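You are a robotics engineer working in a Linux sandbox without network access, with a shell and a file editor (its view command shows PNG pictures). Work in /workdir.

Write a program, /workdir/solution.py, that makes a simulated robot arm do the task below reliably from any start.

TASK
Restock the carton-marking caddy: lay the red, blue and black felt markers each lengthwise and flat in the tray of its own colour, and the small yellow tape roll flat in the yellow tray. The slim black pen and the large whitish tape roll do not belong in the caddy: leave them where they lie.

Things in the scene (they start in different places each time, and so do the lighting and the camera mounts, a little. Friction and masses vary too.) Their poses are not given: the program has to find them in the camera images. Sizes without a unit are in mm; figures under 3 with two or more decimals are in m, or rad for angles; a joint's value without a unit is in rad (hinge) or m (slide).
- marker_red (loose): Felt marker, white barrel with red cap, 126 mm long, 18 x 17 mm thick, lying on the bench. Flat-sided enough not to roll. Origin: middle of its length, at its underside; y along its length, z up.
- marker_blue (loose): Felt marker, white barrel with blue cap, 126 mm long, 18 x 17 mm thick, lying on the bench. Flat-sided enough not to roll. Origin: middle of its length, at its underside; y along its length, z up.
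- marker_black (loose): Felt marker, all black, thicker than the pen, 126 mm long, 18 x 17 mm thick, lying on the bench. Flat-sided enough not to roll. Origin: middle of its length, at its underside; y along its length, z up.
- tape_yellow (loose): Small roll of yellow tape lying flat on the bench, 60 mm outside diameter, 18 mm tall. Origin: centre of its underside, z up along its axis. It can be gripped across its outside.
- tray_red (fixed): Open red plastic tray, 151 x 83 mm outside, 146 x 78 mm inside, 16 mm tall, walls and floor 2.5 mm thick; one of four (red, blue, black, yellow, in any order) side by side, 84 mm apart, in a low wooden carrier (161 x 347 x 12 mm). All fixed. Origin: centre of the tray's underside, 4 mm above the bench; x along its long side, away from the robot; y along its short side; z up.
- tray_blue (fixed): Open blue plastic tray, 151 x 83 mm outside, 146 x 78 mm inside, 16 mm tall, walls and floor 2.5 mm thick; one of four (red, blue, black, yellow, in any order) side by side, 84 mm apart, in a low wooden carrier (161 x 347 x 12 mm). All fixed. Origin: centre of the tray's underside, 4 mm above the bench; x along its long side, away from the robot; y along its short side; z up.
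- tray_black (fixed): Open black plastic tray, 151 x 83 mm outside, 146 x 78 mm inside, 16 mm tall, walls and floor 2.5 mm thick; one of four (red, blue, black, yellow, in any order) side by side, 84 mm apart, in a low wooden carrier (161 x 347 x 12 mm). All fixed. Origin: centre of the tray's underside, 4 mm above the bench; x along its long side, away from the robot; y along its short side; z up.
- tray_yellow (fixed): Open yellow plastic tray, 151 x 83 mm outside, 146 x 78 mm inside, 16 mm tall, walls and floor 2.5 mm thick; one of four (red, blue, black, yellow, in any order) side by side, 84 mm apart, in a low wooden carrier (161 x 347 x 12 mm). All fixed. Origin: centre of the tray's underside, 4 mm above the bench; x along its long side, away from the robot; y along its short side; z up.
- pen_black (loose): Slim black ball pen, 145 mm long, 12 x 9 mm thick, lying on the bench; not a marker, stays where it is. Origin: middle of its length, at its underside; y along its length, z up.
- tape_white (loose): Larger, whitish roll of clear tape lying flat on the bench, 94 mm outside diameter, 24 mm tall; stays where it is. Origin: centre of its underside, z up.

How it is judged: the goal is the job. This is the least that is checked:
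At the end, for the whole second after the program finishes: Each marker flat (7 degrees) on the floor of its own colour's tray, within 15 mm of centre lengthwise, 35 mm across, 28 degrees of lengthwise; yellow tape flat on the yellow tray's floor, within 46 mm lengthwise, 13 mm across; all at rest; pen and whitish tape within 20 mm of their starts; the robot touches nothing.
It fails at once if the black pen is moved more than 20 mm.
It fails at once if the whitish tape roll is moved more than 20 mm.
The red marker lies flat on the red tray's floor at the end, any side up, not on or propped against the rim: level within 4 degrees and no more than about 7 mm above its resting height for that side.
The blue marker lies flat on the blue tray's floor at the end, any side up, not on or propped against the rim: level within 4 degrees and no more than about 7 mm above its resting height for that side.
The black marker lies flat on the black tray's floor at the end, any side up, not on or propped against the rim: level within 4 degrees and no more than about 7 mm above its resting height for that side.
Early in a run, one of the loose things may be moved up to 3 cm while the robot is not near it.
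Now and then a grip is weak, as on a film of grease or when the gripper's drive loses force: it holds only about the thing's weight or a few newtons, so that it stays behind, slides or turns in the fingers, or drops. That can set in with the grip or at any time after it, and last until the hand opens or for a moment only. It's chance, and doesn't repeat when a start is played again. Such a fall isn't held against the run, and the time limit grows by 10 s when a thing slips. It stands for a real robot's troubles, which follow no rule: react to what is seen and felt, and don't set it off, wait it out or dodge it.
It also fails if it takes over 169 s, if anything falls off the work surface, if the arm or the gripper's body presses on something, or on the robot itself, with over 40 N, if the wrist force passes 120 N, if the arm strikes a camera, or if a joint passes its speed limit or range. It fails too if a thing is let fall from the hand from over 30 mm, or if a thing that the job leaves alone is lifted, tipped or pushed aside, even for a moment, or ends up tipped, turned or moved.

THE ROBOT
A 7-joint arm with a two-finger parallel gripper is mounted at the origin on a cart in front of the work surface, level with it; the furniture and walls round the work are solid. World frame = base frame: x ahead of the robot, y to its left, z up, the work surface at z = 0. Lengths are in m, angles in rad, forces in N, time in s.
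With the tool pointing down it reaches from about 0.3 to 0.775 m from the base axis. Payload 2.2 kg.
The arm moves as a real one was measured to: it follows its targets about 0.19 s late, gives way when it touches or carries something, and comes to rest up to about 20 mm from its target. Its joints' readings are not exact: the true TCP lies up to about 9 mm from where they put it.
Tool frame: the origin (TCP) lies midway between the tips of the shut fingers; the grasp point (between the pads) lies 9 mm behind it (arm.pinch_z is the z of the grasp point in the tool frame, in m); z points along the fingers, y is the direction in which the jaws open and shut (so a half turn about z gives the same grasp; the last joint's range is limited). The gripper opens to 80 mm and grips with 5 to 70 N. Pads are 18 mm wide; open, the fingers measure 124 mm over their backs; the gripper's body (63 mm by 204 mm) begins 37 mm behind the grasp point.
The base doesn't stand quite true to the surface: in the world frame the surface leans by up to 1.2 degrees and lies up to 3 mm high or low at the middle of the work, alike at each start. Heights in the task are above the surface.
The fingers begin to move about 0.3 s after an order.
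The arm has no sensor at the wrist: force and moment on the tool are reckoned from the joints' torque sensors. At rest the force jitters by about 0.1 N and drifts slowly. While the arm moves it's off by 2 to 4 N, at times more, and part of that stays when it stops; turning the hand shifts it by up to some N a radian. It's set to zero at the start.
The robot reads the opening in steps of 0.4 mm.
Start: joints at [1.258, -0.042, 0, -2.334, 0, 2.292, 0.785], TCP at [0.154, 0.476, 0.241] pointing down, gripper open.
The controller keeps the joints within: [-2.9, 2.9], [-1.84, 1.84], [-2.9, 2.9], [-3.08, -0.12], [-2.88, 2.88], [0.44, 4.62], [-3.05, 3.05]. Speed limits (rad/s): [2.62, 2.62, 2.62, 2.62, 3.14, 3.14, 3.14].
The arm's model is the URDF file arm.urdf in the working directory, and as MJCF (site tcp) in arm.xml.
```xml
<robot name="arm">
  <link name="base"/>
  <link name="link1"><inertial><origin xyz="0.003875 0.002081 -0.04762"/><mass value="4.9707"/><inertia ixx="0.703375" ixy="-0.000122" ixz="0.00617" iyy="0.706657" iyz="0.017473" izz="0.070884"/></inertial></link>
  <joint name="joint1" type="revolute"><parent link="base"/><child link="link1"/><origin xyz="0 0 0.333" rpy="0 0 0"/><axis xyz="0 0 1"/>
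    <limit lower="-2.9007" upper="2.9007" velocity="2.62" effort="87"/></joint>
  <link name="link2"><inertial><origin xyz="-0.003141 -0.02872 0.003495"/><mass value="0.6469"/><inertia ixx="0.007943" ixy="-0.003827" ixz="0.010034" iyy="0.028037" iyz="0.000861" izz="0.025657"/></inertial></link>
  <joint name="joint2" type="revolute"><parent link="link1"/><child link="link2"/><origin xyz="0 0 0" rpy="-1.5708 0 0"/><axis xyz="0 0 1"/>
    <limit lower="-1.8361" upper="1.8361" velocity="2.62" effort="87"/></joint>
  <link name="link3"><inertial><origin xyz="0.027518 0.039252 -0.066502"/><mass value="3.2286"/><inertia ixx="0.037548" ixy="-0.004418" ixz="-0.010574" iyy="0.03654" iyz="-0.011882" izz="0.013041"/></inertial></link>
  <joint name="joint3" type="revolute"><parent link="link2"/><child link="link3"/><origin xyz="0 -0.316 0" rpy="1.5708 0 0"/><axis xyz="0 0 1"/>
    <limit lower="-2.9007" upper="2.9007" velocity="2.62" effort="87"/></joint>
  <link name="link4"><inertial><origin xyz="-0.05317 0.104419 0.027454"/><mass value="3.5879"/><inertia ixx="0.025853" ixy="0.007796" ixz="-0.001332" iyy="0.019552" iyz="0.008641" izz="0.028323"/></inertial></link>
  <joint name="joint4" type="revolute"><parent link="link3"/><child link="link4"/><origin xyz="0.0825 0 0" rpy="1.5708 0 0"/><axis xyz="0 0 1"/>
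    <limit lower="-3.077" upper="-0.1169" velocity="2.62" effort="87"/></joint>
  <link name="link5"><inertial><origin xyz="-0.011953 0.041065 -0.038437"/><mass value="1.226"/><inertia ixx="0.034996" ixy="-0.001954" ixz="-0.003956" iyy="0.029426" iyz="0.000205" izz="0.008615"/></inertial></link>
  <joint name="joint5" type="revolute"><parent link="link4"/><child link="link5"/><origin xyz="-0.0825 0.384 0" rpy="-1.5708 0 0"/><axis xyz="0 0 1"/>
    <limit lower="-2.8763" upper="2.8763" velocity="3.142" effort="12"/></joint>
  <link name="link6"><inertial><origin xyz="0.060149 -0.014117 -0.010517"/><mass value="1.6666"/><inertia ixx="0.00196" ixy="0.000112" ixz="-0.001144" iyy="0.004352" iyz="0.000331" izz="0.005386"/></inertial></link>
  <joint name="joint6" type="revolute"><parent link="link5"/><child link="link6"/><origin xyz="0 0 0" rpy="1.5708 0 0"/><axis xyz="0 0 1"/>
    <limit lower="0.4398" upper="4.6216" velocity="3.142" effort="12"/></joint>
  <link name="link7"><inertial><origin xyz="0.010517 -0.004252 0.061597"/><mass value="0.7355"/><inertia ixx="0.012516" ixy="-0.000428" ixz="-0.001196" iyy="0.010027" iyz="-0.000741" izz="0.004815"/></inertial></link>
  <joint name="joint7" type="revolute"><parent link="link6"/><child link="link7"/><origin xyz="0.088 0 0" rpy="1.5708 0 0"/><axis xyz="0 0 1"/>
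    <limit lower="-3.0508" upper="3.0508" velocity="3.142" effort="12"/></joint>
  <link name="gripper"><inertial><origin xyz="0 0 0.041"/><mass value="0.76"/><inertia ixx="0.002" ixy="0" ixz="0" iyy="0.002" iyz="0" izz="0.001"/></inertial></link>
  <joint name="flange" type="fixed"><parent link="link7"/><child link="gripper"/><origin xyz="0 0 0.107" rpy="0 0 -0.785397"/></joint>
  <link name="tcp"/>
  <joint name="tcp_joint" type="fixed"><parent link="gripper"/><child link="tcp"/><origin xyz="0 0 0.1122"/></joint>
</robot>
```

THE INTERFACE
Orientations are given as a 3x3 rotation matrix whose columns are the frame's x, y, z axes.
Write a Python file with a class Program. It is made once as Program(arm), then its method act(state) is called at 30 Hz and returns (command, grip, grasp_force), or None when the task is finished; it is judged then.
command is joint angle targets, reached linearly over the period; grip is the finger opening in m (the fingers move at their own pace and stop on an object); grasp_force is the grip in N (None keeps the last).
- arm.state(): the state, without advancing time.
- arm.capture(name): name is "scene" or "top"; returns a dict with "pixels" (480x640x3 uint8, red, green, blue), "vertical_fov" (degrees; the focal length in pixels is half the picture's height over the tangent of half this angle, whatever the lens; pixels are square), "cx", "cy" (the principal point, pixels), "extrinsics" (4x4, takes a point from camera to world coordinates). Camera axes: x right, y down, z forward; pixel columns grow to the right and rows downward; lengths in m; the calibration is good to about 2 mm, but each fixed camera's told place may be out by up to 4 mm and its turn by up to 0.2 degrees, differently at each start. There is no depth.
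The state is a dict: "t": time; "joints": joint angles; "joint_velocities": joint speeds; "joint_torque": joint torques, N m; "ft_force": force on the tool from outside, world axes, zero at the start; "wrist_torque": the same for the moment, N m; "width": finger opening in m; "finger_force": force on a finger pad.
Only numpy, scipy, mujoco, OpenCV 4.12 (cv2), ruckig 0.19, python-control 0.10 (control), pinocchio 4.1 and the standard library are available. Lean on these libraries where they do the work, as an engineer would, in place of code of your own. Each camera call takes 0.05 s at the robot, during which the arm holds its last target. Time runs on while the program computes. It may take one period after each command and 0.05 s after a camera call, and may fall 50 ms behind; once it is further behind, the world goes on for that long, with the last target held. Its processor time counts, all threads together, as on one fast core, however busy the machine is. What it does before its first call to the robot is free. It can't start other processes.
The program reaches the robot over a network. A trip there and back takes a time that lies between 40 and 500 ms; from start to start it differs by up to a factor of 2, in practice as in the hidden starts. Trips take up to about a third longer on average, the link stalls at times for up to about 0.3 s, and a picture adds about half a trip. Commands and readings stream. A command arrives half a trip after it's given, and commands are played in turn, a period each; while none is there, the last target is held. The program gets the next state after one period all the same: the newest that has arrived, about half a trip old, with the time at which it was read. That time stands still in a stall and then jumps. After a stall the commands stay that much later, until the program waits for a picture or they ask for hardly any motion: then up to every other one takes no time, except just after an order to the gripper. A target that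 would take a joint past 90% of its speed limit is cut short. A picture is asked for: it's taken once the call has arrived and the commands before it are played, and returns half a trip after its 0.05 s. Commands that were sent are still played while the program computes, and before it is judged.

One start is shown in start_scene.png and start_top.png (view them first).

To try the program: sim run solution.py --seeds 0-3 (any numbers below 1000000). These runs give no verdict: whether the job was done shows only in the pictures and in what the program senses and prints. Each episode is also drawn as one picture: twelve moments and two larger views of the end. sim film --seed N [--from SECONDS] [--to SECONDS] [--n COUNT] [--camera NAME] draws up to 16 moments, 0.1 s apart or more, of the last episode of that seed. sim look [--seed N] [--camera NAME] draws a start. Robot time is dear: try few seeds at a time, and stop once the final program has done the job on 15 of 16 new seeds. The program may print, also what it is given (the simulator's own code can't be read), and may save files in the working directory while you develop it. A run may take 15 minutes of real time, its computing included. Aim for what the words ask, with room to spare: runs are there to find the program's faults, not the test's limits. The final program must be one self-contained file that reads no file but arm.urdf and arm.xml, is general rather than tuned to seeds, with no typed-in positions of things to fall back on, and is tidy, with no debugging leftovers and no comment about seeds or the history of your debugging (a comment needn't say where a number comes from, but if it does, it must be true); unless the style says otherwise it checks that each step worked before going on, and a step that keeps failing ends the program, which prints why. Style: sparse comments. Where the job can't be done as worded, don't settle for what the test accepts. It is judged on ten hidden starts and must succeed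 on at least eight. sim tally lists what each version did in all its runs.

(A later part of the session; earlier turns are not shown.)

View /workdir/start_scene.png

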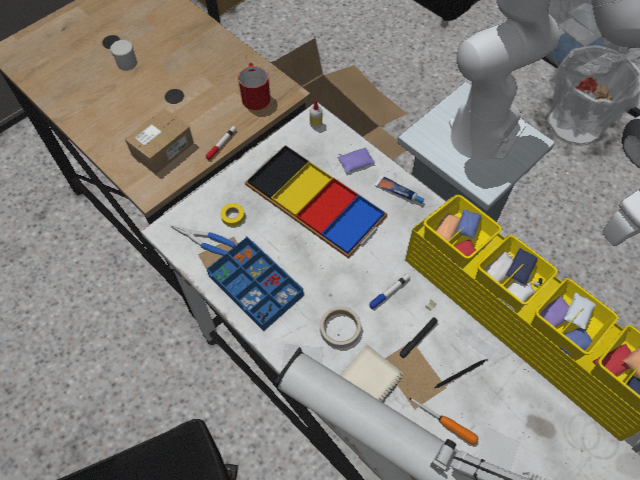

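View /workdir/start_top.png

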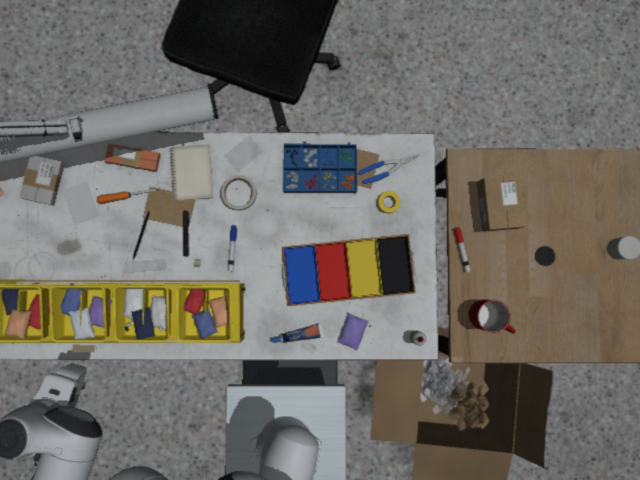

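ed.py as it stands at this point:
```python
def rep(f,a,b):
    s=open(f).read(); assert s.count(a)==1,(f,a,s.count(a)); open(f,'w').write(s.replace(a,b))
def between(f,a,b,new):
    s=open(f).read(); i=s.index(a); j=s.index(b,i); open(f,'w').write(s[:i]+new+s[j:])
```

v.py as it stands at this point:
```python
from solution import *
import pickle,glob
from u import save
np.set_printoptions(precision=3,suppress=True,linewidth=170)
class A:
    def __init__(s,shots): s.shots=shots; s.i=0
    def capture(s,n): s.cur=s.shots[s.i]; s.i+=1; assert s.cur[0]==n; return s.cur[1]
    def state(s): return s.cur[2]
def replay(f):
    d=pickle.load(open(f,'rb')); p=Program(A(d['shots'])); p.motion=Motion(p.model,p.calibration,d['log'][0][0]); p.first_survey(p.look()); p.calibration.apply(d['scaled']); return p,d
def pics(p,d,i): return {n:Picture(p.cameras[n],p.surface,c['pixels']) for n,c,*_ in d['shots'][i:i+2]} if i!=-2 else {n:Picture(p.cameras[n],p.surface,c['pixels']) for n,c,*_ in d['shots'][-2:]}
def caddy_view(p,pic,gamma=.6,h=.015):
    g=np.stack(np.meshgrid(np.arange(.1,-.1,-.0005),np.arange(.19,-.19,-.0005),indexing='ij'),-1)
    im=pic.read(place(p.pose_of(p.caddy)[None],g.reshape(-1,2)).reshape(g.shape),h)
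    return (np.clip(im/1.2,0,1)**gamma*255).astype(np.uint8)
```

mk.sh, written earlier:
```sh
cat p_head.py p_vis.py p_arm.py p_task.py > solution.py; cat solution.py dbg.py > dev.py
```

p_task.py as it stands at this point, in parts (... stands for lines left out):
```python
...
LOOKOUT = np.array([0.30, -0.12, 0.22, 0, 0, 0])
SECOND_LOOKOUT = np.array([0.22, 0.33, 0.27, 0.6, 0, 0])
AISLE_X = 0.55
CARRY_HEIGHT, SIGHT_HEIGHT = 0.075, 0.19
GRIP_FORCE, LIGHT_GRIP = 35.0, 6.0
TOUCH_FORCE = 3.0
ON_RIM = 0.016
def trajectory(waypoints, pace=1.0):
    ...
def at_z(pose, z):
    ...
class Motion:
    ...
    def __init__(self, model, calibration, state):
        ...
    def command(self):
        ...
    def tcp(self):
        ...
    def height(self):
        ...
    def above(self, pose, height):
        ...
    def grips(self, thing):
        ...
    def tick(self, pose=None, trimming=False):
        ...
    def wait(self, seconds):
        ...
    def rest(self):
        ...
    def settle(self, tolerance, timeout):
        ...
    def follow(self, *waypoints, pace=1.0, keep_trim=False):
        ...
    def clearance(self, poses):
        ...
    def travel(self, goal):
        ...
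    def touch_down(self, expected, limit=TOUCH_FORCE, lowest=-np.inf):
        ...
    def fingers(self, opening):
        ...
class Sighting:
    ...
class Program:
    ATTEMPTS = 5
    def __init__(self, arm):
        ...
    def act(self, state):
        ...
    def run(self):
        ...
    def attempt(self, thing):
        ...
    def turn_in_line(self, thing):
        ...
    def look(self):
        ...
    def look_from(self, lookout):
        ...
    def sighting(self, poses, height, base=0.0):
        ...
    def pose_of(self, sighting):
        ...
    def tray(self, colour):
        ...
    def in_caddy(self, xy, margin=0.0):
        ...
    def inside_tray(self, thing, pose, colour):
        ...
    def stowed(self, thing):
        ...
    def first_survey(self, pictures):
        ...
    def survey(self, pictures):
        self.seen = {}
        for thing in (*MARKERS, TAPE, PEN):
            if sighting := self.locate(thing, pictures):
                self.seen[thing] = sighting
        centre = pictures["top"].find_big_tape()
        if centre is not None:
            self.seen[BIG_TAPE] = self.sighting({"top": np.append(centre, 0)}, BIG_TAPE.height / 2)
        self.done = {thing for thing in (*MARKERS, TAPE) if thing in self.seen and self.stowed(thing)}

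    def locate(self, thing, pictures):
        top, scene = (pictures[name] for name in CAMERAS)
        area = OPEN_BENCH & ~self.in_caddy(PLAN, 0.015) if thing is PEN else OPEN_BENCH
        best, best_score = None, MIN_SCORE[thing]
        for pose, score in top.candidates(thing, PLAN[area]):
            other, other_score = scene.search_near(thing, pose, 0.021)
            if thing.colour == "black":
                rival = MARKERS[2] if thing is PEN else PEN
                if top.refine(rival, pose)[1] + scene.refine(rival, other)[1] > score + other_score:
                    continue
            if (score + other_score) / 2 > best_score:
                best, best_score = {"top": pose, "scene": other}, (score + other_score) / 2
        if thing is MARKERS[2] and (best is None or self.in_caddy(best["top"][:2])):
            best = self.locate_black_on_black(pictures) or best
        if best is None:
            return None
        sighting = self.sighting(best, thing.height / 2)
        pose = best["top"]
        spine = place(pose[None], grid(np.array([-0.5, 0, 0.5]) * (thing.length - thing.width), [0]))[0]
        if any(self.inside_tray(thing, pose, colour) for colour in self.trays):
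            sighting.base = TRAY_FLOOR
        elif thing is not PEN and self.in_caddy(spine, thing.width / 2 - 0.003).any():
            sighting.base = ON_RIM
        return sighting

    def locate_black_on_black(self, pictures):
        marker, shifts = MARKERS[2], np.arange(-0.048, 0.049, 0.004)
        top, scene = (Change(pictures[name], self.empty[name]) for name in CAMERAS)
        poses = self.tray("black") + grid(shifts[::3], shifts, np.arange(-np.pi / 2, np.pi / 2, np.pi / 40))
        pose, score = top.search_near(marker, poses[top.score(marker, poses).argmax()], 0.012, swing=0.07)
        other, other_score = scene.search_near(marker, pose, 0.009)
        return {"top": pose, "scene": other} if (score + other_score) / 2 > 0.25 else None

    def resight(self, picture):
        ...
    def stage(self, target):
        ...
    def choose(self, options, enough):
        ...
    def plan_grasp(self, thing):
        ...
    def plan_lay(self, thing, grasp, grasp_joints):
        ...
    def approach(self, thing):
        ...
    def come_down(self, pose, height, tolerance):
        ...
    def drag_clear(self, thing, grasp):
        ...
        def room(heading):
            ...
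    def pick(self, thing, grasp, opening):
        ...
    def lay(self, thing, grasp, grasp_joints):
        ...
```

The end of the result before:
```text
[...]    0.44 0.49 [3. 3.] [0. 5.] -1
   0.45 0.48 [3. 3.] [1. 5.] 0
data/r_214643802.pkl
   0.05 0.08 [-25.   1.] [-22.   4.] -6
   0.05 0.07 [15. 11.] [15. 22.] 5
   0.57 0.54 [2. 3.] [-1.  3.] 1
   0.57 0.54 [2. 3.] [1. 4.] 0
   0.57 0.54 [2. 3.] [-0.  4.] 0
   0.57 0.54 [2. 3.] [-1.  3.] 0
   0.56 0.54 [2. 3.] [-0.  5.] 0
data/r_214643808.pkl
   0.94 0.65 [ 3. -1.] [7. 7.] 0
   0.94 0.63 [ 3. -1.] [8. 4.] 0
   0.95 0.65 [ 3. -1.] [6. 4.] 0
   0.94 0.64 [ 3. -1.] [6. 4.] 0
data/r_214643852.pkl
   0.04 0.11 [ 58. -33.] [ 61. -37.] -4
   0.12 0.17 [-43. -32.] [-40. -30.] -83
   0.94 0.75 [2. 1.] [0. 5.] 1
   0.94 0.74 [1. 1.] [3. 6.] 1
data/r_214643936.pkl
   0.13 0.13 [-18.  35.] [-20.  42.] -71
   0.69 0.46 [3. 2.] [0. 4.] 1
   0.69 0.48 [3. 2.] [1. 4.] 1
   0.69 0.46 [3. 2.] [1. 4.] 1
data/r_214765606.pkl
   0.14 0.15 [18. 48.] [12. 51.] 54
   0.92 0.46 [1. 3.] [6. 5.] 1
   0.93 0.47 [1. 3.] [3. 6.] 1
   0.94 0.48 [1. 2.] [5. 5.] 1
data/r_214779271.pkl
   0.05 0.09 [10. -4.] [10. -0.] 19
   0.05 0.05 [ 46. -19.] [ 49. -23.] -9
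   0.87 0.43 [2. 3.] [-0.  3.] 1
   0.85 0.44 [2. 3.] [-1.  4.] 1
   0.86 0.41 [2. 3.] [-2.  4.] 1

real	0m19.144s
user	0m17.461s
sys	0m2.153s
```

```bash
cd /workdir; python3 - <<'E'
from ed import *
T='p_task.py'
rep(T,'/ 2 > 0.25 else None','/ 2 > 0.3 else None')
rep(T,'''        self.seen = {}
        for thing in (*MARKERS, TAPE, PEN):
            if sighting := self.locate(thing, pictures):
                self.seen[thing] = sighting
''','''        found = {thing: self.locate(thing, pictures) for thing in (*MARKERS, TAPE, PEN)}
        found[PEN] = found[PEN] or self.seen.get(PEN)
        self.seen = {thing: sighting for thing, sighting in found.items() if sighting}
''')
rep(T,'''        for pose, score in top.candidates(thing, PLAN[area]):
''','''        for pose, score in top.candidates(thing, PLAN[area]):
            if thing is MARKERS[2] and PEN in self.seen and np.linalg.norm((pose - self.pose_of(self.seen[PEN]))[:2]) < 0.012:
                continue
''')
E
cat > inj.py <<'E'

_D=Program
class Program(_D):
    # PLAN_: colour -> (tray index shift, along, across, yaw) or ('drop', seconds)
    def plan_lay(s,t,*a):
        g,o,c=super().plan_lay(t,*a); j=PLAN_.get(t.colour)
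        if j and j[0]!='drop':
            i=s.trays.index(t.colour); k=i+j[0]*(1 if i<2 else -1); tr=s.tray(t.colour); g=g.copy()
            g[:2]+=turn(tr[2])@(j[1],(k-i)*TRAY_PITCH+j[2]); g[3]+=j[3]
            if t.round: o=.066
            else: o=.021
        return g,o,c
    def lay(s,t,*a):
        j=PLAN_.get(t.colour)
        try:
            g=super().lay(t,*a)
            if j and j[0]=='drop':
                for n,_ in enumerate(g):
                    if n==int(j[1]*30): s.motion.opening=s.motion.state['width']+.012; print('INJECTED DROP')
                    if n==int(j[1]*30)+12: s.motion.opening=0
                    yield
            else: yield from g
        finally: PLAN_.pop(t.colour,None)
E
cat >> mk.sh <<'E'
mkinj(){ (cat dev.py; echo "PLAN_=$2"; cat inj.py) > $1; }
mkinj injA.py "{'red':(1,0,-0.025,0),'black':(0,0.022,0,0)}"
mkinj injB.py "{'blue':(0,0,-0.02,1.2),'yellow':(1,0.032,0,0)}"
mkinj injC.py "{'red':('drop',1.2),'yellow':('drop',1.3),'black':('drop',1.5)}"
E
sh mk.sh; (sim run injA.py --seeds 9 > oA.txt; sim run injB.py --seeds 10 > oB.txt; sim run injC.py --seeds 11 > oC.txt); cat oA.txt oB.txt oC.txt | sed -E 's/; (pen|whiti) \[[^]]*\]//g'
```

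```text
seed 9: stopped at 169.01 s: out of time (169.01 s, 8.0 s of it while the program computed)
  peaks (forces smoothed over 0.04 s; joint_speed as a share of its limit): {'wrist_N': 20.42, 'joint_speed': 0.61}
  printed:
    id 215244696
       3.2 red m [0.564 0.407 0.125]; blue  [ 0.501 -0.491  6.118]; black [0.545 0.28  2.95 ]; yello [ 0.649 -0.275  0.   ]
      12.1   touch h=5.9 exp 0.0 xyerr [-0.1  0.4 -4.1]
      13.2 picked black marker [ 0.54   0.277  0.003 -0.192  0.2    0.   ] 0.05 w 14.6 f 34.8
      21.2   touch h=16.2 exp 6.5 xyerr [ 0.7 -1.9 -4.8]
      21.5    held: w 15.0 f 5.8
      23.4   touch h=9.5 exp 6.5 xyerr [ 0.5 -1.5 -4.1]
      26.7 red m [0.559 0.404 0.127]; blue  [ 0.494 -0.462  6.191]; black IN [21.2  8.1] -0deg; yello [ 0.645 -0.278  0.   ]
      26.7   tight grasp (array([ 0.48 , -0.281,  0.018,  0.054, -0.12 ,  0.   ]), 0.04, 0.005920130213700091)
      30.1   tight grasp (array([ 0.48 , -0.28 ,  0.018,  0.054,  0.   ,  0.   ]), 0.04, 0.0059124920124606845)
      36.0   touch h=12.7 exp 16.0 xyerr [ 0.4 -0.4 -1.2]
      36.9 picked black marker [ 0.48  -0.28   0.018  0.054  0.     0.   ] 0.04 w 15.0 f 34.0
      43.3   touch h=10.1 exp 6.5 xyerr [ 0.3 -1.  -5.5]
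      46.6 red m [0.559 0.404 0.127]; blue  [ 0.494 -0.462  6.186]; black [ 0.713 -0.416  3.017]; yello [ 0.645 -0.278  0.   ]
      55.6   touch h=4.3 exp 0.0 xyerr [-0.3  0.2 -4.2]
      56.6 picked red marker [0.559 0.404 0.007 0.127 0.2   0.   ] 0.05 w 14.6 f 34.5
      64.6   touch h=14.6 exp 6.5 xyerr [-0.3 -0.8 -4.1]
      64.9    held: w 15.0 f 9.7
      67.0   touch h=14.4 exp 6.5 xyerr [-0.4 -0.8 -4.1]
      70.2 red m IN [   1.4 -104.4] 0deg; blue  [ 0.494 -0.463  6.191]; black [ 0.717 -0.417  3.007]; yello [ 0.645 -0.279  0.   ]
      70.2   tight grasp (array([ 0.457, -0.226,  0.008,  0.057, -0.12 ,  0.   ]), 0.05, 0.007348134600078683)
      73.1   tight grasp (array([ 0.457, -0.226,  0.007,  0.057,  0.   ,  0.   ]), 0.05, 0.007346587456868174)
      79.6   touch h=1.0 exp 6.5 xyerr [ 0.5 -0.4 -4.1]
    81 s, red marker: the fingers did not close on it.
      83.3 red m IN [   2.8 -112.1] -2deg; blue  [ 0.494 -0.463  6.186]; black [ 0.707 -0.416  3.007]; yello [ 0.645 -0.279  0.   ]
      92.0   touch h=13.0 exp 16.0 xyerr [ 0.2 -0.8 -0.9]
    93 s, red marker: the fingers did not close on it.
      95.7 red m IN [   3.  -112.3] -1deg; blue  [ 0.494 -0.463  6.188]; black [ 0.713 -0.42   3.   ]; yello [ 0.645 -0.279  0.   ]
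     104.4   touch h=13.0 exp 16.0 xyerr [ 0.3 -0.9 -0.9]
    105 s, red marker: the fingers did not close on it.
     108.1 red m IN [   3.  -112.2] -2deg; blue  [ 0.494 -0.463  6.188]; black IN [3.9 4.1] 1deg; yello [ 0.645 -0.279  0.   ]
     108.1   tight grasp (array([ 0.459, -0.227,  0.017,  0.03 ,  0.   ,  0.   ]), 0.05, 0.005423710506760617)
     111.4   tight grasp (array([ 0.459, -0.227,  0.017,  0.03 ,  0.   ,  0.   ]), 0.05, 0.005420684855312802)
     117.3   touch h=13.0 exp 16.0 xyerr [ 0.2 -0.8 -0.9]
     118.2 picked red marker [ 0.459 -0.227  0.017  0.03   0.     0.   ] 0.05 w 20.8 f 35.0
     118.7    held: w 16.9 f 12.5
     118.8    held: w 13.9 f 34.9
     123.4   touch h=15.4 exp 6.5 xyerr [ 1.3 -0.8 -4.2]
     123.6    held: w 14.6 f 5.9
     125.3   touch h=15.0 exp 6.5 xyerr [ 2.5 -1.3 -4.6]
     128.5 red m IN [1.2 1. ] 1deg; blue  [ 0.494 -0.463  6.186]; black [ 0.717 -0.416  3.007]; yello [ 0.645 -0.279  0.   ]
     138.1   touch h=-7.4 exp 0.0 xyerr [ 0.5 -0.8 -4.1]
     139.2 picked blue marker [ 0.494 -0.463 -0.002 -0.097  0.     0.   ] 0.05 w 15.4 f 34.8
     145.7   touch h=3.4 exp 6.5 xyerr [ 0.6 -0.2 -4. ]
     148.9 red m IN [1.2 1.2] 1deg; blue  IN [0.6 0.3] 0deg; black IN [3.4 4.5] 2deg; yello [ 0.645 -0.28   0.   ]
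     158.2   touch h=2.0 exp 0.0 xyerr [ 0.1 -0.1 -4.1]
     159.2 picked yellow tape [ 0.645 -0.28  -0.006  0.842  0.     0.   ] 0.08 w 58.1 f 35.0
    cal [ 0.1  1.   0.9 -0.6 -0.6 -0.2  0.  -1.4 -0.5  0.3 -0.1  1.   0.8 -0.  -0.8  0.4 -0.8  0.   0.1 -0.1 -0.3  1.3]
     165.2   touch h=8.4 exp 6.5 xyerr [ 2.2 -1.3 -4.3]
seed 9 drawn, picture: /workdir/pics/film_30_9.png
1 run
seed 10: stopped at 189.01 s: out of time (189.01 s, 12.58 s of it while the program computed)
  peaks (forces smoothed over 0.04 s; joint_speed as a share of its limit): {'wrist_N': 16.84, 'joint_speed': 0.61}
  printed:
    id 215496401
       3.4 red m [ 0.51  -0.477  6.153]; blue  [0.56  0.391 6.051]; black [0.545 0.258 2.984]; yello [ 0.642 -0.271  0.   ]
      13.8   touch h=2.4 exp 0.0 xyerr [ 0.4  1.5 -4. ]
      15.2 picked black marker [ 0.543  0.256  0.006 -0.157  0.2    0.   ] 0.05 w 14.6 f 35.0
      24.1   touch h=7.5 exp 6.5 xyerr [ 0.8 -1.1 -4.2]
      27.7 red m [ 0.509 -0.483  6.151]; blue  [0.559 0.387 6.054]; black IN [4.  3.4] 0deg; yello [ 0.627 -0.264  0.   ]
      38.9   touch h=2.8 exp 0.0 xyerr [-0.4  0.7 -4.2]
      40.1 picked blue marker [ 0.559  0.387  0.008 -0.229  0.2    0.   ] 0.05 w 14.6 f 34.4
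      47.6   touch h=21.0 exp 6.5 xyerr [ 0.8 -1.7 -4.4]
      47.9    held: w 15.0 f 6.0
      50.5   touch h=5.2 exp 6.5 xyerr [ 3.2 -2.5 -4.3]
      54.3 red m [ 0.508 -0.483  6.158]; blue  IN [  5.1 -23.9] 69deg; black IN [4.4 3.2] 0deg; yello [ 0.627 -0.265  0.   ]
      65.6   touch h=12.7 exp 16.0 xyerr [-0.1 -0.9 -1.3]
      66.7 picked blue marker [ 0.46  -0.275  0.012  1.442  0.     0.   ] 0.05 w 17.3 f 31.8
      73.8   touch h=4.6 exp 6.5 xyerr [ 1.1  0.6 -4.1]
      77.5 red m [ 0.508 -0.483  6.161]; blue  IN [-4.8  6.9] -7deg; black IN [2.8 3.4] 0deg; yello [ 0.627 -0.265  0.   ]
      87.6   touch h=-2.7 exp 0.0 xyerr [ 1.  -0.4 -4. ]
      88.8 picked red marker [ 0.508 -0.483 -0.007 -0.122  0.     0.   ] 0.05 w 15.0 f 34.9
      88.9    held: w 14.6 f 14.8
      89.6    held: w 11.5 f 0.0
    90 s, red marker: the red marker slipped from the fingers.
      91.9 red m [ 0.509 -0.485  6.158]; blue  IN [-5.   6.4] -7deg; black IN [4.3 3.2] -0deg; yello [ 0.627 -0.265  0.   ]
     102.1   touch h=-0.2 exp 0.0 xyerr [ 1.1 -0.1 -4.2]
     103.2 picked red marker [ 0.509 -0.485 -0.009 -0.125  0.     0.   ] 0.05 w 15.0 f 35.0
     109.7   touch h=6.9 exp 6.5 xyerr [ 1.  -0.6 -4. ]
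     113.3 red m IN [2.6 2.2] 1deg; blue  IN [-5.   6.5] -8deg; black IN [3.6 3.3] 0deg; yello [ 0.627 -0.265  0.   ]
     124.1   touch h=1.7 exp 0.0 xyerr [-0.5 -0.7 -4. ]
     125.2 picked yellow tape [ 0.627 -0.265 -0.005  1.315  0.     0.   ] 0.08 w 58.5 f 35.0
     130.4   touch h=26.5 exp 6.5 xyerr [ 1.4 -1.7 -4.2]
     130.8    held: w 59.3 f 5.9
     132.5   touch h=25.3 exp 6.5 xyerr [ 2.2 -2.4 -4.4]
     136.8 red m IN [2.5 2.2] 1deg; blue  IN [-5.   6.6] -7deg; black IN [ 45.8 -37.4] 86deg; yello IN [ 31.3 -89.6] -0deg
     136.8   tight grasp (array([ 0.493, -0.144,  0.013,  1.499,  0.   ,  0.   ]), 0.05, -0.0030826585010752324)
     141.3   tight grasp (array([ 0.493, -0.144,  0.014,  1.499,  0.   ,  0.   ]), 0.05, -0.00307836700445495)
     148.7   touch h=19.4 exp 33.0 xyerr [ 1.4  0.1 -3.9]
     150.7 dragged black marker
     153.6 red m IN [2.4 2.1] 1deg; blue  IN [-5.   6.7] -7deg; black IN [ 48.6 -42.1] -86deg; yello IN [ 35.5 -97.1] -0deg
     153.6   tight grasp (array([ 0.496, -0.14 ,  0.014, -1.488,  0.   ,  0.   ]), 0.05, -0.004720454356092834)
     158.2   tight grasp (array([ 0.496, -0.14 ,  0.014, -1.488,  0.   ,  0.   ]), 0.05, -0.004720030775063914)
    158 s, black marker: there is no room for the hand.
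    cal [ 0.3  0.9  0.7 -0.8 -0.2 -0.3  0.  -0.3  0.2  0.5 -0.7  0.2  0.6 -0.3 -1.4  0.3 -0.2  0.2  0.2 -0.1  0.8  1.3]
     162.6 red m IN [2.4 2.2] 1deg; blue  IN [-4.9  6.5] -7deg; black IN [ 48.2 -42.1] -87deg; yello IN [ 35.6 -97.2] -0deg
     162.6   tight grasp (array([ 0.496, -0.14 ,  0.014, -1.508,  0.   ,  0.   ]), 0.05, -0.0051105426774938345)
     167.1   tight grasp (array([ 0.496, -0.14 ,  0.014, -1.508,  0.   ,  0.   ]), 0.05, -0.005110224843264132)
    167 s, black marker: there is no room for the hand.
     171.5 red m IN [2.5 2.1] 1deg; blue  IN [-4.9  6.6] -7deg; black IN [ 47.4 -42. ] -87deg; yello IN [ 35.4 -97.3] -0deg
     171.5   tight grasp (array([ 0.495, -0.14 ,  0.014, -1.516,  0.   ,  0.   ]), 0.05, -0.005142874794552623)
     176.1   tight grasp (array([ 0.495, -0.14 ,  0.014, -1.516,  0.   ,  0.   ]), 0.05, -0.005143604174439221)
    176 s, black marker: there is no room for the hand.
     180.4 red m IN [2.5 2.1] 1deg; blue  IN [-4.9  6.5] -7deg; black IN [ 48.7 -41.9] -86deg; yello IN [ 35.3 -97.2] -0deg
     180.4   tight grasp (array([ 0.483, -0.111,  0.014, -0.256,  0.   ,  0.   ]), 0.08, -0.0003755540510444261)
     184.0   tight grasp (array([ 0.483, -0.112,  0.014, -0.256,  0.   ,  0.   ]), 0.08, -0.0003754287746099336)
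    184 s, yellow tape: there is no room for the hand.
     186.8 red m IN [2.5 2.1] 1deg; blue  IN [-4.9  6.5] -7deg; black IN [ 46.5 -42.2] -87deg; yello IN [ 35.6 -97.2] -0deg
     186.8   tight grasp (array([ 0.483, -0.111,  0.014, -0.256,  0.   ,  0.   ]), 0.08, -0.00039143965193655193)
seed 10 drawn, picture: /workdir/pics/film_31_10.png
1 run
seed 11: ran (135.92 s, 9.8 s of it while the program computed)
  peaks (forces smoothed over 0.04 s; joint_speed as a share of its limit): {'wrist_N': 8.93, 'joint_speed': 0.75}
  printed:
    id 215793850
       3.3 red m [0.534 0.377 6.119]; blue  [ 0.51   0.131 -0.02 ]; black [ 0.546  0.274 -0.047]; yello [0.655 0.096 0.   ]
      12.7   touch h=0.1 exp 0.0 xyerr [ 0.8  0.7 -4.1]
      13.8 picked blue marker [ 0.514  0.132  0.006 -0.02   0.2    0.   ] 0.05 w 14.6 f 35.0
      22.0   touch h=5.7 exp 6.5 xyerr [ 0.9 -1.4 -4.3]
      25.5 red m [0.544 0.355 6.131]; blue  IN [2.7 0.5] 1deg; black [ 0.55   0.274 -0.05 ]; yello [0.658 0.097 0.   ]
      35.4   touch h=3.3 exp 0.0 xyerr [ 0.2  0.7 -4.1]
      36.6 picked black marker [ 0.55   0.274  0.006 -0.05   0.2    0.   ] 0.05 w 14.6 f 34.9
    INJECTED DROP
      38.8    held: w 15.4 f 1.4
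      38.8    held: w 17.7 f 0.0
      38.9    held: w 19.6 f 0.0
      38.9    held: w 22.3 f 0.0
      38.9    held: w 24.6 f 0.0
      38.9    held: w 25.4 f 0.0
      39.0    held: w 26.2 f 0.0
      39.2    held: w 25.0 f 0.0
      39.2    held: w 22.7 f 0.0
      39.3    held: w 18.1 f 0.0
      39.3    held: w 15.0 f 0.0
      39.4    held: w 11.5 f 0.0
    39 s, black marker: the black marker slipped from the fingers.
      41.6 red m [0.544 0.355 6.129]; blue  IN [2.8 0.2] 0deg; black IN [-1.5  7.1] -4deg; yello [0.659 0.097 0.   ]
      52.0   touch h=3.1 exp 0.0 xyerr [-0.   0.7 -4.2]
      53.1 picked red marker [ 0.544  0.355  0.007 -0.154  0.2    0.   ] 0.05 w 14.6 f 34.7
    INJECTED DROP
      55.1    held: w 15.0 f 5.7
      55.2    held: w 16.9 f 0.0
      55.2    held: w 20.0 f 0.0
      55.2    held: w 23.1 f 0.0
      55.3    held: w 25.0 f 0.0
      55.3    held: w 26.2 f 0.0
      55.5    held: w 25.8 f 0.0
      55.6    held: w 23.9 f 0.0
      55.6    held: w 21.2 f 0.0
      55.6    held: w 20.4 f 0.0
      55.6    held: w 18.1 f 0.0
      55.7    held: w 15.0 f 0.0
      55.7    held: w 11.5 f 0.0
    56 s, red marker: the red marker slipped from the fingers.
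      57.8 red m IN [11.2 61.1] -2deg; blue  IN [2.8 0.2] 0deg; black IN [  9.6 -23.2] 0deg; yello [0.659 0.097 0.   ]
      57.8   tight grasp (array([ 0.478, -0.062,  0.017, -0.12 ,  0.   ,  0.   ]), 0.05, 0.008986416144562763)
      61.3   tight grasp (array([ 0.478, -0.062,  0.017, -0.12 ,  0.   ,  0.   ]), 0.05, 0.008986099011565073)
      67.3   touch h=21.8 exp 16.0 xyerr [1.8 0.2 7.9]
    68 s, red marker: the fingers did not close on it.
      70.5 red m IN [11.6 54.7] 2deg; blue  IN [2.8 0.3] 0deg; black IN [  6.8 -27.8] 3deg; yello [0.659 0.097 0.   ]
      70.5   tight grasp (array([ 0.478, -0.062,  0.017, -0.057, -0.12 ,  0.   ]), 0.05, 0.009081806838603827)
      73.8   tight grasp (array([ 0.478, -0.062,  0.017, -0.057,  0.   ,  0.   ]), 0.05, 0.009075925132646745)
      80.0   touch h=13.3 exp 16.0 xyerr [ 0.7  0.1 -0.6]
    81 s, red marker: the fingers did not close on it.
      84.1 red m IN [11.5 54.3] 2deg; blue  IN [2.7 0.3] 0deg; black IN [  7.7 -26.8] 2deg; yello [0.659 0.097 0.   ]
      84.1   tight grasp (array([ 0.478, -0.062,  0.017, -0.057,  0.   ,  0.   ]), 0.05, 0.009428748545842323)
      87.6   tight grasp (array([ 0.478, -0.062,  0.017, -0.057,  0.   ,  0.   ]), 0.05, 0.009432999876382232)
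      93.7   touch h=13.3 exp 16.0 xyerr [ 0.5 -0.  -0.7]
    95 s, red marker: the fingers did not close on it.
      97.5 red m IN [11.6 54.2] 2deg; blue  IN [2.7 0.4] 1deg; black IN [  7.7 -30. ] -1deg; yello [0.659 0.097 0.   ]
      97.5   tight grasp (array([ 0.478, -0.062,  0.017, -0.052,  0.   ,  0.   ]), 0.05, 0.009486338504015902)
     100.9   tight grasp (array([ 0.478, -0.062,  0.017, -0.052,  0.   ,  0.   ]), 0.05, 0.009488775409264977)
     107.1   touch h=13.2 exp 16.0 xyerr [ 0.7  0.2 -0.7]
    108 s, red marker: the fingers did not close on it.
     110.8 red m IN [11.5 54.5] 2deg; blue  IN [2.7 0.3] 0deg; black IN [  7.7 -27. ] 2deg; yello [0.659 0.097 0.   ]
     121.5   touch h=1.2 exp 0.0 xyerr [-0.3  0.2 -4.1]
     122.4 picked yellow tape [ 0.659  0.097  0.004 -1.656  0.     0.   ] 0.08 w 58.5 f 34.9
    INJECTED DROP
     124.5    held: w 60.1 f 0.0
     124.5    held: w 62.4 f 0.0
     124.5    held: w 65.4 f 0.0
     124.6    held: w 67.8 f 0.0
     124.6    held: w 69.3 f 0.0
     124.7    held: w 70.1 f 0.0
     124.9    held: w 69.7 f 0.0
     124.9    held: w 67.0 f 0.0
     124.9    held: w 64.3 f 0.0
     125.0    held: w 61.2 f 0.0
     125.0    held: w 58.1 f 0.0
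     125.0    held: w 54.7 f 0.0
     125.1    held: w 51.6 f 0.0
     125.1    held: w 49.7 f 0.0
     125.1    held: w 46.6 f 0.0
     125.2    held: w 43.1 f 0.0
     125.2    held: w 40.0 f 0.0
    125 s, yellow tape: the yellow tape slipped from the fingers.
     128.4 red m IN [11.5 54.5] 1deg; blue  IN [2.6 0.2] 0deg; black IN [  7.9 -27.1] 2deg; yello IN [-3.2 -7.2] 5deg
     132.5 red m IN [11.5 54.4] 2deg; blue  IN [2.7 0.2] 0deg; black IN [  7.9 -26.4] 1deg; yello IN [-4.2 -9.9] 5deg
    Stopped: the red marker keeps failing.
    cal [ 0.3  0.9  0.6 -0.8 -0.2 -0.2 -0.   1.1  0.1  0.3  0.2 -0.6 -0.1  0.2 -0.  -0.1  0.3 -0.9 -0.1  0.1  0.6  1. ]
seed 11 drawn, picture: /workdir/pics/film_32_11.png
1 run
```

```bash
cd /workdir; cat > t4.py <<'E'
from v import *
o=[]
for f in sorted(glob.glob('data/r_*')):
    p,d=replay(f); c=p.calibration; print(f,[((p.surface.hit(p.cameras['top'],px['top'],h)-p.surface.hit(p.cameras['scene'],px['scene'],h))*1e3).round(0) for px,h in d['land']])
    idx=[i for i in range(0,len(d['shots']),2) if np.linalg.norm(p.model.forward(d['shots'][i][2]['joints'])[0]-LOOKOUT[:3])<.04]
    for i in (idx if f>'data/r_215' else idx[-1:]):
        P=pics(p,d,i);p.survey(P);r=[]
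        for t,s in p.seen.items():
            if s.base:
                g=[np.subtract(*[p.surface.hit(p.cameras[n],s.pixels[n],s.height+b) for n in CAMERAS]) for b in (0,.02)]
                r.append('%s %.0f/%.0f'%(t.name[:4],s.base*1e3,20*g[0]@(g[0]-g[1])/((g[0]-g[1])**2).sum()))
        print('    %.0f'%d['shots'][i][2]['t'],r)
        if (f[-7:-4],round(d['shots'][i][2]['t']/4)) in []: pass
    if f>'data/r_215':
        i=idx[{'696':3,'401':-1,'850':-1}[f[-7:-4]]];P=pics(p,d,i);o.append(np.hstack([caddy_view(p,P[c]) for c in CAMERAS]))
save('a',np.vstack(o))
E
python3 t4.py | sed 's/array//g'
```

View /workdir/pics/a.png

```text
data/r_214316135.pkl [([-0.,  0.]), ([ 1., -0.]), ([-1., -1.]), ([-0., -1.]), ([-1., -0.]), ([-2., -0.])]
    92 ['red  6/8', 'blue 6/9', 'blac 6/9', 'yell 6/6']
data/r_214316194.pkl [([-1.,  0.]), ([ 0., -1.]), ([-0.,  1.]), ([-1.,  0.]), ([-1., -1.]), ([-1., -0.])]
    100 ['red  6/9', 'blue 6/9', 'blac 6/2', 'yell 6/4']
data/r_214316264.pkl [([-0., -0.]), ([-1., -0.]), ([ 1., -1.]), ([-0.,  0.]), ([-1., -1.]), ([-4., -1.])]
    96 ['red  6/8', 'blue 6/8', 'blac 6/7', 'yell 6/6']
data/r_214643802.pkl [([0., 1.]), ([-0., -1.]), ([ 0., -0.]), ([-0., -0.]), ([-1., -0.]), ([ 2., -0.])]
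    154 ['red  6/9', 'blue 6/8', 'blac 6/7', 'yell 6/7']
data/r_214643808.pkl [([1., 1.]), ([ 1., -0.]), ([-0., -0.]), ([0., 0.]), ([-1.,  0.]), ([-3., -0.])]
    89 ['red  6/9', 'blue 6/10', 'blac 6/-3', 'yell 6/6']
data/r_214643852.pkl [([1., 0.]), ([1., 1.]), ([ 1., -1.]), ([-1.,  1.]), ([-1., -1.]), ([0., 0.])]
    94 ['red  6/9', 'blue 6/10', 'blac 6/2', 'yell 6/5']
data/r_214643936.pkl [([1., 0.]), ([-1.,  0.]), ([2., 1.]), ([ 0., -1.]), ([-1., -0.]), ([-2., -0.])]
    87 ['red  6/9', 'blue 6/10', 'blac 6/7', 'yell 6/7']
data/r_214765606.pkl [([1., 0.]), ([1., 0.]), ([1., 0.]), ([ 0., -0.]), ([0., 1.]), ([-1., -1.])]
    97 ['red  6/9', 'blue 6/11', 'blac 6/-1', 'yell 6/6']
data/r_214779271.pkl [([-1.,  1.]), ([ 0., -0.]), ([0., 1.]), ([-0.,  1.]), ([-1., -0.]), ([-1., -0.])]
    110 ['red  6/10', 'blue 6/11', 'blac 6/6', 'yell 6/7']
data/r_215244696.pkl [([-1., -1.]), ([ 1., -1.]), ([29., 39.]), ([-1., -1.]), ([-1.,  0.]), ([-1., -0.])]
    4 []
    27 ['blac 16/5']
    47 ['blac 6/-1']
    70 ['red  6/6', 'blac 6/-0']
    84 ['red  6/6', 'blac 6/0']
    96 ['red  6/6', 'blac 6/0']
    108 ['red  6/6', 'blac 6/-0']
    129 ['red  6/5']
    149 ['red  6/5', 'blue 6/6']
data/r_215496401.pkl [([-0.,  1.]), ([0., 2.]), ([ 0., -1.]), ([-0., -0.]), ([-1.,  0.]), ([1., 0.])]
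    4 []
    28 ['blac 6/-7']
    55 ['blue 16/22', 'blac 6/-7']
    78 ['blue 6/9', 'blac 6/1']
    92 ['blue 6/10', 'blac 6/-5']
    114 ['red  6/9', 'blue 6/9', 'blac 6/-7']
    137 ['red  6/9', 'blue 6/9', 'blac 16/11', 'yell 6/25']
    154 ['red  6/9', 'blue 6/10', 'blac 16/18', 'yell 16/14']
data/r_215793850.pkl [([-2., -0.]), ([2., 0.]), ([0., 0.]), ([-0.,  0.]), ([-1., -1.]), ([ 3., -0.])]
    4 []
    26 ['blue 6/4']
    42 ['blue 6/5', 'blac 6/-11']
    58 ['red  16/6', 'blue 6/4', 'blac 6/3']
    71 ['red  16/7', 'blue 6/5', 'blac 6/-2']
    85 ['red  16/7', 'blue 6/5', 'blac 6/-8']
    98 ['red  16/7', 'blue 6/4', 'blac 6/1']
    111 ['red  16/6', 'blue 6/4', 'blac 6/-8']
    129 ['red  16/6', 'blue 6/4', 'blac 6/3', 'yell 16/4']
```

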